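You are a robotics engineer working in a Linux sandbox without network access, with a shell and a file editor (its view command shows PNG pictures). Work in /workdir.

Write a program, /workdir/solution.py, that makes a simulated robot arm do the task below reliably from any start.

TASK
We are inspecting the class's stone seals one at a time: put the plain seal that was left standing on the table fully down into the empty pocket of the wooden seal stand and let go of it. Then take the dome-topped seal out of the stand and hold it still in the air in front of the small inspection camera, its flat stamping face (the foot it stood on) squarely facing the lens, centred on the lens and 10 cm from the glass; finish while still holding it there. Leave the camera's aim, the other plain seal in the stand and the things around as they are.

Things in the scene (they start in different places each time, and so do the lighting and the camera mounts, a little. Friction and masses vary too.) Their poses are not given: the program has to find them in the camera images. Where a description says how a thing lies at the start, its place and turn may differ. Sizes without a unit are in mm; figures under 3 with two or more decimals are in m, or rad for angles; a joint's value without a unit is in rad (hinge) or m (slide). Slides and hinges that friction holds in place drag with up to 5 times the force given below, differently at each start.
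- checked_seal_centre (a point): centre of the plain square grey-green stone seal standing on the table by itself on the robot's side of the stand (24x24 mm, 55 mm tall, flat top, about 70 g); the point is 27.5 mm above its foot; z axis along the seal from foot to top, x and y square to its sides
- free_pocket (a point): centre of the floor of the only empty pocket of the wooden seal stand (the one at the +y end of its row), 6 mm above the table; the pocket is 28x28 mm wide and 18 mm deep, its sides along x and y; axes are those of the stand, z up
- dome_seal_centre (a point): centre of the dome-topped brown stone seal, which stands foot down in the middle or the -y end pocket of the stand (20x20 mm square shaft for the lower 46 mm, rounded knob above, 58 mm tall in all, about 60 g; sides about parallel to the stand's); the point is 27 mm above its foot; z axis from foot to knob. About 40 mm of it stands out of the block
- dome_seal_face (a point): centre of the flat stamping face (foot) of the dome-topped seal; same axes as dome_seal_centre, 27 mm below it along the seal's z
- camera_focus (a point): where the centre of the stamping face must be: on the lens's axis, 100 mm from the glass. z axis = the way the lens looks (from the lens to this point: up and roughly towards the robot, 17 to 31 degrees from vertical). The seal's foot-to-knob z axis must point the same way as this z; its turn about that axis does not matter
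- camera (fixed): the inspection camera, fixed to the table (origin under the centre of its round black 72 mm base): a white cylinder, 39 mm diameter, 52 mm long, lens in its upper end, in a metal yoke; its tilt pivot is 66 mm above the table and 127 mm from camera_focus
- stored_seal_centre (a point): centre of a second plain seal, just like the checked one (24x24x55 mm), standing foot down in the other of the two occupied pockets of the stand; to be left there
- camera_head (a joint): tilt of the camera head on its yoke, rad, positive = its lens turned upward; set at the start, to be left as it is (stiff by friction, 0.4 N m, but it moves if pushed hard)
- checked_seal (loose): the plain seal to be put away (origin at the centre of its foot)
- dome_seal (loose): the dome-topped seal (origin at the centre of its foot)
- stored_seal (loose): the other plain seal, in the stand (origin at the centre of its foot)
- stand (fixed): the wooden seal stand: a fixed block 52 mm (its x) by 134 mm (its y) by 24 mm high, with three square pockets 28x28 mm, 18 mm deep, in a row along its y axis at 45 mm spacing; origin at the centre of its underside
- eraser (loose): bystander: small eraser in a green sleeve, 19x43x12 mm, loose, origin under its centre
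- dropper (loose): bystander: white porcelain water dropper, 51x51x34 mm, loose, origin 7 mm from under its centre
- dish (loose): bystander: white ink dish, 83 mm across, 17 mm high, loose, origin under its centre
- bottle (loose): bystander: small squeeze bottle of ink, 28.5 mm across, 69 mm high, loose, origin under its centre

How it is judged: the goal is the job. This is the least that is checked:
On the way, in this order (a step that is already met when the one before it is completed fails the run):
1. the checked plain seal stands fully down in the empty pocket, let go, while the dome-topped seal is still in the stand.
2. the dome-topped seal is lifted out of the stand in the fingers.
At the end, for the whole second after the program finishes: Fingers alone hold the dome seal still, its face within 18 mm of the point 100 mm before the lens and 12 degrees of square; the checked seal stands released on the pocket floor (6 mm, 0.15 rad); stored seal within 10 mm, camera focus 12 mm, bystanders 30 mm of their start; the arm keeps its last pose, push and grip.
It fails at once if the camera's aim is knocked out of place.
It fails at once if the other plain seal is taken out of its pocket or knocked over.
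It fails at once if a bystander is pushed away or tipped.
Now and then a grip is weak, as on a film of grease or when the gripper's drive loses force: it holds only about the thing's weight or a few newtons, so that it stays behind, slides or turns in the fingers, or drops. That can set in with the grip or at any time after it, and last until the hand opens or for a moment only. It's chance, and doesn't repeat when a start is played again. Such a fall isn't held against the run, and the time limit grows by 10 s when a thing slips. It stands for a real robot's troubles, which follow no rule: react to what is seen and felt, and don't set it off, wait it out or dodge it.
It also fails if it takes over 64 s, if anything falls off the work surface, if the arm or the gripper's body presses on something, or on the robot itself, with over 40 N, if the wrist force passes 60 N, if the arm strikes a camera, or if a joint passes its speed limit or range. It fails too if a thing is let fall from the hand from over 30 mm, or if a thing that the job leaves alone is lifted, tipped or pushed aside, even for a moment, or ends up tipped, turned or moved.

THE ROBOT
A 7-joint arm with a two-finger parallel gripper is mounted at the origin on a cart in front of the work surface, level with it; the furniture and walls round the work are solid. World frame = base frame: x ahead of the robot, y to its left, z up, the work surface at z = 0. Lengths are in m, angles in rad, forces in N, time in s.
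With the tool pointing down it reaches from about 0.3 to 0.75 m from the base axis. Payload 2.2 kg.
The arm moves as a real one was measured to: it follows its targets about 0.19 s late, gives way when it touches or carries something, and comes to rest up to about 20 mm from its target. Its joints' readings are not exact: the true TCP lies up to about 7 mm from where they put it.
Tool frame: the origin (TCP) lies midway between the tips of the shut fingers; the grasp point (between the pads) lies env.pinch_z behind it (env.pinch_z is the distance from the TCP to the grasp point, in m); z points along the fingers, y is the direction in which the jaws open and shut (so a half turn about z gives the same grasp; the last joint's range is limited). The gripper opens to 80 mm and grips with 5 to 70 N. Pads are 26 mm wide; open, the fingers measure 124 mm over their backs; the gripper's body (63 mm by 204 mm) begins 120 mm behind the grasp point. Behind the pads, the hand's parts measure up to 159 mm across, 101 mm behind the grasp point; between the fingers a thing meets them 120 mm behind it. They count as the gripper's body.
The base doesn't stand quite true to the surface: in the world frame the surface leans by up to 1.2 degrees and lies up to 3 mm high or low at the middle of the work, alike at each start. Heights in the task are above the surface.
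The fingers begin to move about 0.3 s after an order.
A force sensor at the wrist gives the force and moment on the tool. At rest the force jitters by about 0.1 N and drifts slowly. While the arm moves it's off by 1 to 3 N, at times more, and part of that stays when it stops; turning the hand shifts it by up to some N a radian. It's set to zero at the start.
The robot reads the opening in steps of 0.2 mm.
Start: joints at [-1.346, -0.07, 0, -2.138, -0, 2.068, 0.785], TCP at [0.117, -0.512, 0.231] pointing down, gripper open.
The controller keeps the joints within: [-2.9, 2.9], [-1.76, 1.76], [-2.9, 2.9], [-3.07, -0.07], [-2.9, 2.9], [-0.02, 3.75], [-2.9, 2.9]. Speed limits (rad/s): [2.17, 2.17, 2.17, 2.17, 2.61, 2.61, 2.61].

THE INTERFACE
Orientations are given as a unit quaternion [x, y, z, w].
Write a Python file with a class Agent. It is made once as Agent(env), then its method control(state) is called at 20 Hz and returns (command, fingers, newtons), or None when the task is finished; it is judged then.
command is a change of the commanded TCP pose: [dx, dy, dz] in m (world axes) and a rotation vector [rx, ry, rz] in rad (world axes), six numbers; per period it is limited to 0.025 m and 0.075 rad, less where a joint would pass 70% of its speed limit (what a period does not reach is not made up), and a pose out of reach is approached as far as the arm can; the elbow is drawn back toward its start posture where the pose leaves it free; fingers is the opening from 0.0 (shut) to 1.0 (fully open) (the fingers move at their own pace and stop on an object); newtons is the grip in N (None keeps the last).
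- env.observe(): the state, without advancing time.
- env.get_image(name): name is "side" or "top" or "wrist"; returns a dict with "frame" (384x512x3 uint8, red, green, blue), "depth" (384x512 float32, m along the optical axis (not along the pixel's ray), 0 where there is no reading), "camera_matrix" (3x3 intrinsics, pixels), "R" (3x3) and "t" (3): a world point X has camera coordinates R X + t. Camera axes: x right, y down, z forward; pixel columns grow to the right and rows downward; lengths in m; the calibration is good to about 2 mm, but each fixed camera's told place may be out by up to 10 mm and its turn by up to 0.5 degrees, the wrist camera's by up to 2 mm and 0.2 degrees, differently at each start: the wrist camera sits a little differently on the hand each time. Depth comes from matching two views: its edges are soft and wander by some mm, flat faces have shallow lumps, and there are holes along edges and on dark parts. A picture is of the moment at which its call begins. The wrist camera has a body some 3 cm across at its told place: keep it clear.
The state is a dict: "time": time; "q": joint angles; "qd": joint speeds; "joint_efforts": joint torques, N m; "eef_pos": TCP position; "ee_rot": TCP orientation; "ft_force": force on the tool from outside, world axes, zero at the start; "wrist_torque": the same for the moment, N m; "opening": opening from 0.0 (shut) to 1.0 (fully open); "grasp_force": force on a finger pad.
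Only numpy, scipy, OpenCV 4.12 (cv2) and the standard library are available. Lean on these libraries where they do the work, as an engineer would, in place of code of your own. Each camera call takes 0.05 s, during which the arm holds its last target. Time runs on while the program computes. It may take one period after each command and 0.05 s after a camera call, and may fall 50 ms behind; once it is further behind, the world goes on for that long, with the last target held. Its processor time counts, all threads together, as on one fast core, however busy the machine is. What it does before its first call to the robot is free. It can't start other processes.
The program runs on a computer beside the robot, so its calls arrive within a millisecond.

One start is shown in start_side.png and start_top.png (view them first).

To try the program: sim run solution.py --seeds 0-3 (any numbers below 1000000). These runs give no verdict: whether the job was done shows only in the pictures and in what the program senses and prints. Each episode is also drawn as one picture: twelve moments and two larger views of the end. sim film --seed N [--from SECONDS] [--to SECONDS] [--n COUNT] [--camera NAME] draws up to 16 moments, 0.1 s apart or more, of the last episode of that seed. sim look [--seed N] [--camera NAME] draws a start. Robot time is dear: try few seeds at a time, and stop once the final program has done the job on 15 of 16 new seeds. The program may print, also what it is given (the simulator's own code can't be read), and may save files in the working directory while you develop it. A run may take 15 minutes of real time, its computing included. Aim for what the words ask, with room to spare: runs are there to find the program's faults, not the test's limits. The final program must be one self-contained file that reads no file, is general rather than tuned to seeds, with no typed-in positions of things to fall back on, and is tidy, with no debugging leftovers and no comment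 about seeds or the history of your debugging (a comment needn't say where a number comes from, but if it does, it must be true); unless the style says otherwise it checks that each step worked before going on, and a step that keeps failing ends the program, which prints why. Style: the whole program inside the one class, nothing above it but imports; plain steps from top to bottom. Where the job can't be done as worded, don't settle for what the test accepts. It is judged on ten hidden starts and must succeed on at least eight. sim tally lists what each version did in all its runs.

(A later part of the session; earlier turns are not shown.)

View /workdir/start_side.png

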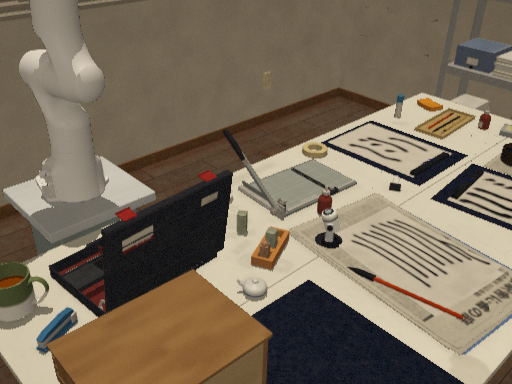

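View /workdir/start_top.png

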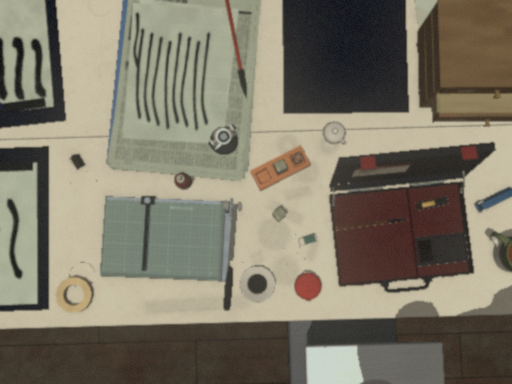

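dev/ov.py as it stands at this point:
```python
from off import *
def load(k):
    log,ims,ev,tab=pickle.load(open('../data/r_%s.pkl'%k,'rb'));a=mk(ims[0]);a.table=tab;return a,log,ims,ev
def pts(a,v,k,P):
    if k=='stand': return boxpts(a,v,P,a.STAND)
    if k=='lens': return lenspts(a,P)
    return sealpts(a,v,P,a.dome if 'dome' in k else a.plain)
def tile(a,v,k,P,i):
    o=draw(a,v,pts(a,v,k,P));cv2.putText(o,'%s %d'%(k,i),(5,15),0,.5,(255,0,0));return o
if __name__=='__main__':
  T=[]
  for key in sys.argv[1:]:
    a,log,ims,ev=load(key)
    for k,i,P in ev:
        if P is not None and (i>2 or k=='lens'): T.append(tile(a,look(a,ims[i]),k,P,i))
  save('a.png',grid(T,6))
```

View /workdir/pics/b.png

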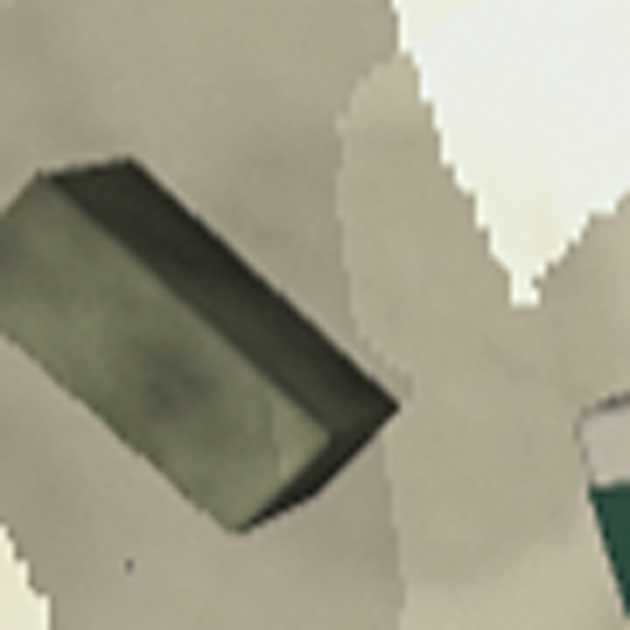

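```bash
cd /workdir/dev; cat > ch.py <<'E'
from ov import *
T=[]
for key in sys.argv[1:]:
    a,log,ims,ev=load(key);a.table=np.eye(4);o=look(a,ims[0]);r=a.find_stand_roughly(o);a.table=pickle.load(open('../data/r_%s.pkl'%key,'rb'))[3]
    v=look(a,ims[ev[0][1]]);a.stand=ev[0][2];a.dome.pose=ev[1][2];a.plain.pose=ev[2][2];a.map_surroundings(v,o,a.stand[:3,3]-r)
    c=cm(a.chart,0,.12);c[a.chart==0]=0;T.append(cv2.resize(c[::-1,::-1],None,fx=4,fy=4,interpolation=0))
save('a.png',np.hstack(T))
E
python3 ch.py 217607 220648
cat > t5.py <<'E'
from ov import *
T=[]
for f in sorted(glob.glob('../data/r_*')):
    key=f[10:-4];a,log,ims,ev=load(key);a.stand=ev[0][2];L=[e[2] for e in ev if e[0]=='lens'][-1];out=[]
    for i in range(2,len(ims)):
        v=look(a,ims[i]);p=a.project(v,L[None,:3,3])[0]
        if not(40<p[0]<470 and 40<p[1]<230): continue
        Q=a.find_lens(v)
        if Q is None: out.append('%d none'%i);continue
        e=a.apply(a.inv(Q),v.eye);z=Q[:3,2];out.append('%d: %.0f/%.1f (ob%.0f)'%(i,np.degrees(np.arctan2(z[1],z[0]))%360,np.degrees(np.arccos(z[2])),np.degrees(np.arccos(e[2]/np.linalg.norm(e)))))
        if key=='249925':T.append(tile(a,v,'lens',Q,i))
    print(key,' '.join(out))
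save('b.png',grid(T,5))
E
python3 t5.py
```

View /workdir/pics/a.png

View /workdir/pics/b.png

```text
217607 2: 207/28.3 (ob19) 16: 209/27.5 (ob33) 18: 208/27.3 (ob31) 21: 208/28.6 (ob15) 22: 210/27.9 (ob15)
220648 2: 206/22.3 (ob8) 6: 199/21.9 (ob7)
243283 2: 202/19.2 (ob3) 10: 195/18.7 (ob20) 11: 187/16.9 (ob23) 12: 187/18.7 (ob24)
248438 2: 199/26.5 (ob12) 5: 204/27.0 (ob13) 6: 207/26.9 (ob19) 7: 206/25.8 (ob15) 10: 204/25.8 (ob15) 11: 204/26.1 (ob16) 12: 203/25.6 (ob15) 13: 204/25.5 (ob26)
249662 2: 208/25.7 (ob17) 6: 211/25.8 (ob17)
249925 2: 208/18.0 (ob11) 5: 209/19.4 (ob22) 7: 210/20.2 (ob21) 10: 218/18.3 (ob18) 11: 205/18.8 (ob17) 21: 209/17.1 (ob16) 22: 221/15.7 (ob18)
253826 2: 196/25.8 (ob5) 11: 203/27.1 (ob19) 12: 201/26.9 (ob16)
257309 2: 182/22.7 (ob3) 13: 197/22.9 (ob29) 14: 200/22.3 (ob21)
```

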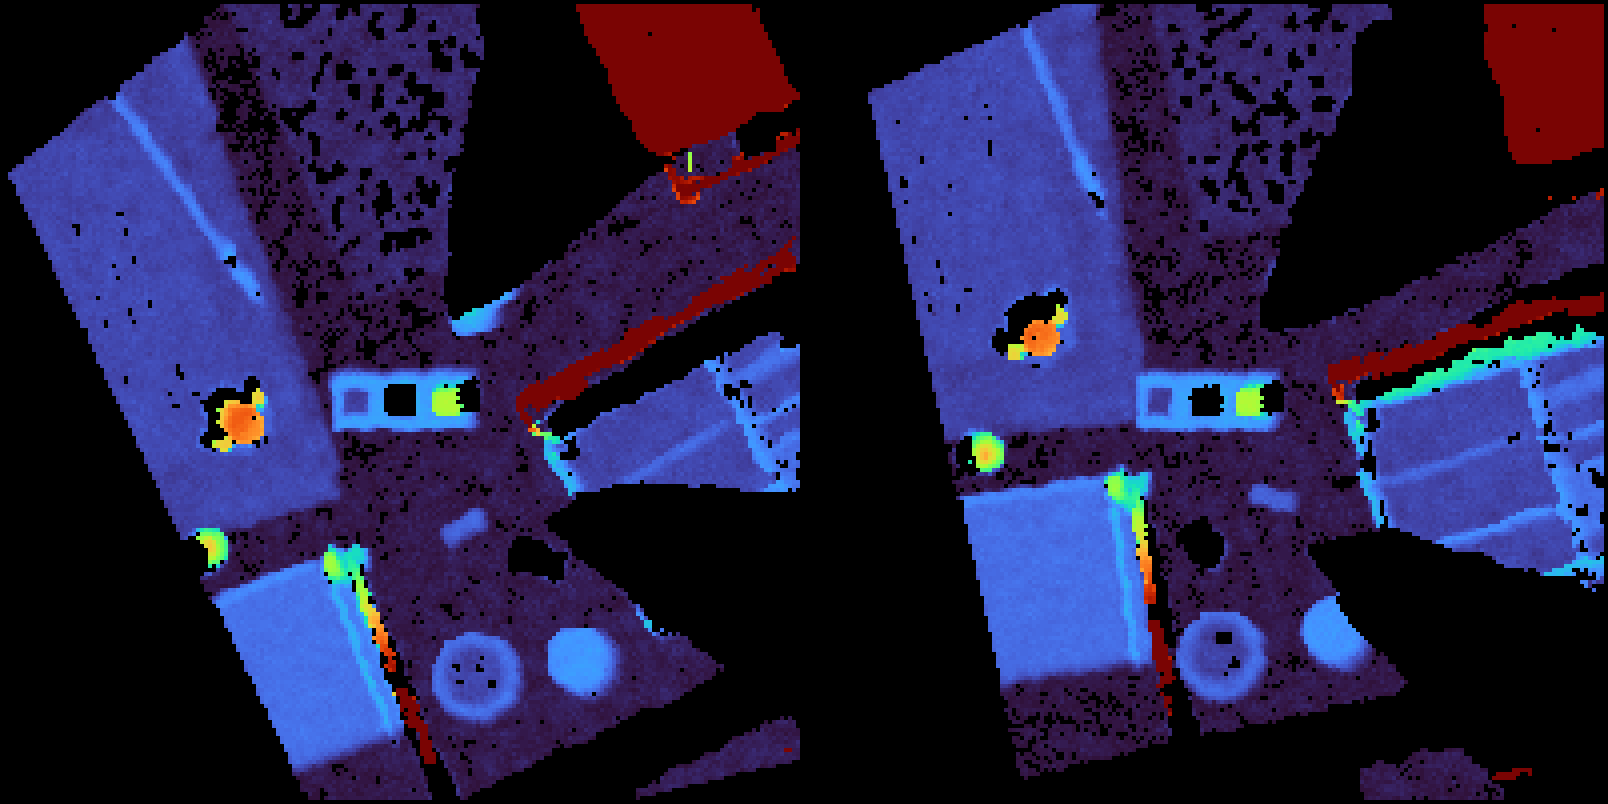

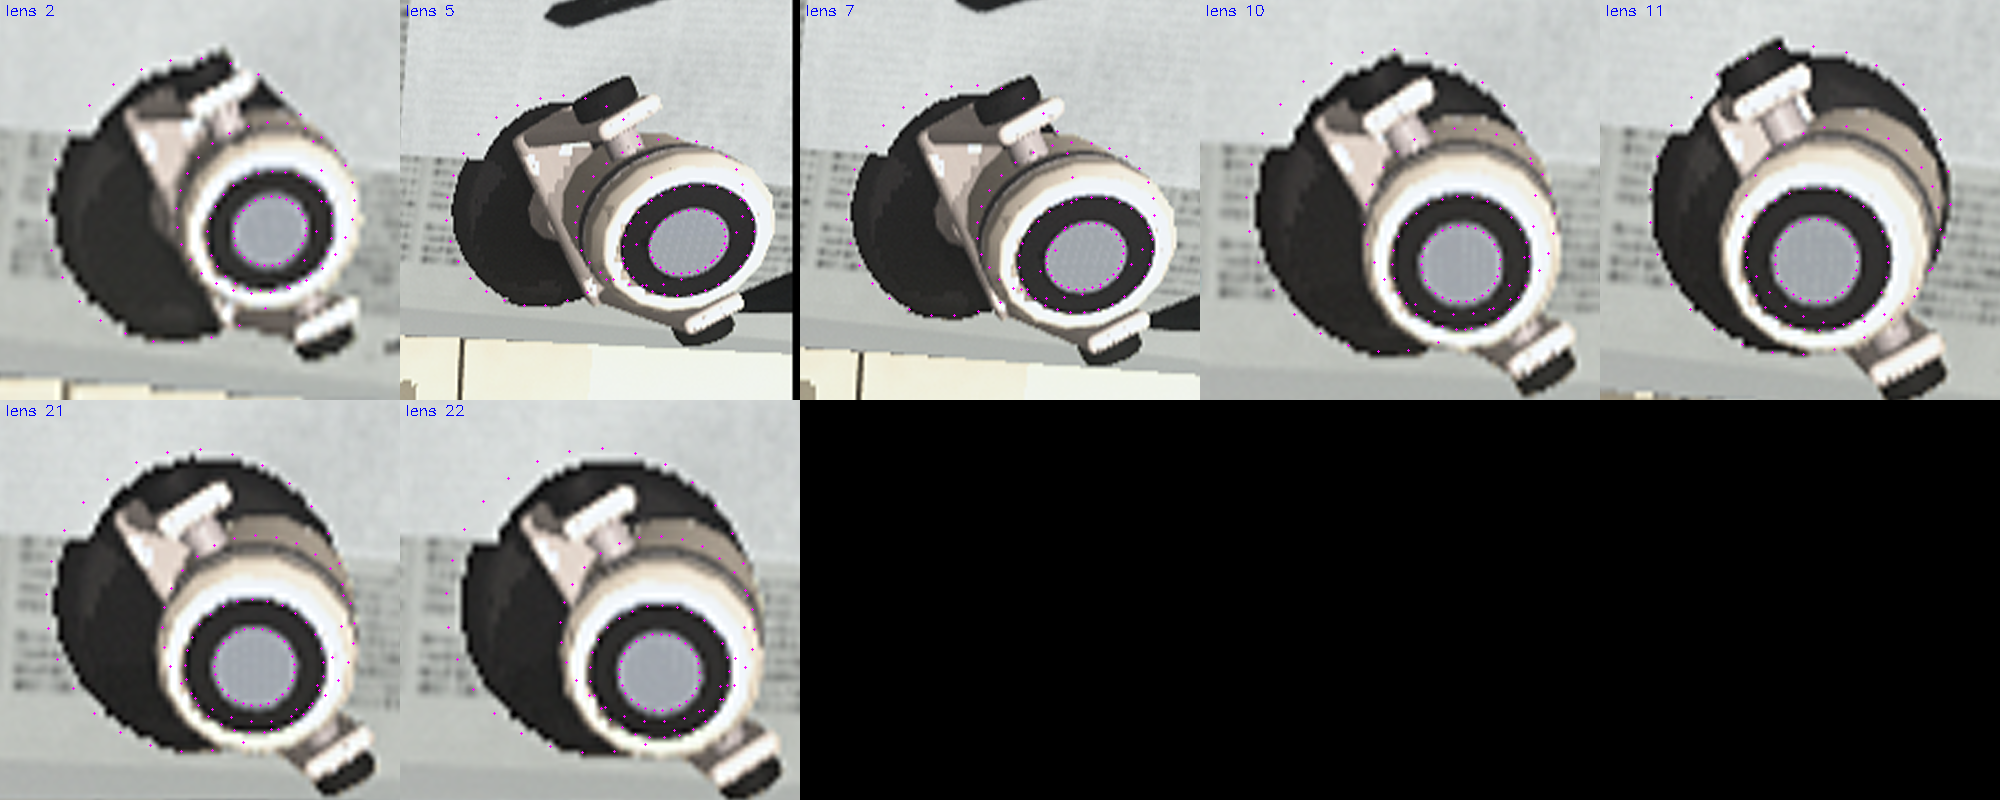

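```bash
cd /workdir/dev; cat > t6.py <<'E'
from ov import *
for f in sorted(glob.glob('../data/r_*')):
    key=f[10:-4];a,log,ims,ev=load(key);a.stand=ev[0][2];L=[e[2] for e in ev if e[0]=='lens'][-1];out=[]
    for i in range(2,len(ims)):
        v=look(a,ims[i]);p=a.project(v,L[None,:3,3])[0]
        if not(40<p[0]<470 and 40<p[1]<230): continue
        Q=a.find_lens(v)
        if Q is None: continue
        z=Q[:3,2];Q=a.aimed(Q[:3,3],z);piv=Q[:3,3]-.027*z
        P=v.points.reshape(-1,3)-piv;P=P[(abs(P[:,2]-.005)<.008)&(np.linalg.norm(P,axis=1)<.045)];y=P@Q[:3,1]
        A,B=P[(y>.024)&(y<.033)],P[(y<-.024)&(y>-.033)];d=A.mean(0)-B.mean(0)
        an=np.linspace(0,2*np.pi,72,endpoint=False);c=np.c_[np.cos(an),np.sin(an),0*an]
        def outline(eye):
            k=np.linalg.norm(np.cross(c*.0345-(Q[:3,3]-G[:3,3]-.02*z),(eye-c*.0345)/np.linalg.norm(eye-c*.0345,axis=1)[:,None]),axis=1)>.022
            return c[k]*.0345,np.cross([0,0,1],c)[k]
        G=a.pose(piv-[0,0,.059]);Bp=a.fit(v,G,[.003,.003,0,0,0,0],outline,lambda p:np.ones(len(p)));h=(Q[:3,3]-Bp[:3,3])[:2]
        out.append('\n   %d: %.0f/%.1f yoke %.0f (%d,%d) base %.0f/%.1f'%(i,np.degrees(np.arctan2(z[1],z[0]))%360,np.degrees(np.arccos(z[2])),(np.degrees(np.arctan2(d[1],d[0]))-90)%360,len(A),len(B),np.degrees(np.arctan2(h[1],h[0]))%360,np.degrees(np.arcsin(np.hypot(*h)/.027))))
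    print(key,' '.join(out))
E
python3 t6.py 2>&1 | grep -v -i warn
```

```text
217607 
   2: 207/28.3 yoke 208 (47,50) base 207/26.8 
   16: 209/27.5 yoke 213 (318,16) base 208/26.8 
   18: 208/27.3 yoke 207 (206,318) base 208/26.5 
   21: 208/28.6 yoke 207 (70,61) base 208/28.1 
   22: 210/27.9 yoke 207 (74,73) base 207/27.2
220648 
   2: 206/22.3 yoke 206 (46,58) base 202/21.3 
   6: 199/21.9 yoke 206 (170,162) base 205/22.2
243283 
   2: 202/19.2 yoke 188 (50,51) base 186/17.6 
   10: 195/18.7 yoke 189 (80,65) base 188/16.2 
   11: 187/16.9 yoke 189 (69,93) base 186/15.6 
   12: 187/18.7 yoke 190 (64,79) base 187/15.5
248438 
   2: 199/26.5 yoke 204 (47,50) base 203/27.2 
   5: 204/27.0 yoke 204 (388,366) base 204/26.3 
   6: 207/26.9 yoke 205 (473,710) base 204/26.1 
   7: 206/25.8 yoke 203 (271,304) base 204/26.2 
   10: 204/25.8 yoke 205 (62,71) base 206/27.1 
   11: 204/26.1 yoke 206 (69,61) base 205/26.8 
   12: 203/25.6 yoke 205 (56,73) base 204/26.7 
   13: 204/25.5 yoke 203 (114,93) base 201/25.7
249662 
   2: 208/25.7 yoke 210 (45,47) base 207/25.5 
   6: 211/25.8 yoke 212 (44,38) base 209/25.5
249925 
   2: 208/18.0 yoke 210 (47,48) base 201/18.8 
   5: 209/19.4 yoke 209 (257,385) base 202/19.4 
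   7: 210/20.2 yoke 208 (220,296) base 202/18.7 
   10: 218/18.3 yoke 209 (84,110) base 202/18.5 
   11: 205/18.8 yoke 210 (124,126) base 204/17.8 
   21: 209/17.1 yoke 208 (77,81) base 199/18.8 
   22: 221/15.7 yoke 209 (57,88) base 200/18.5
253826 
   2: 196/25.8 yoke 200 (40,53) base 198/32.0 
   11: 203/27.1 yoke 200 (61,97) base 202/29.8 
   12: 201/26.9 yoke 200 (64,33) base 201/29.6
257309 
   2: 182/22.7 yoke 197 (43,34) base 195/26.5 
   13: 197/22.9 yoke 199 (42,74) base 190/24.0 
   14: 200/22.3 yoke 198 (47,61) base 191/24.8
```

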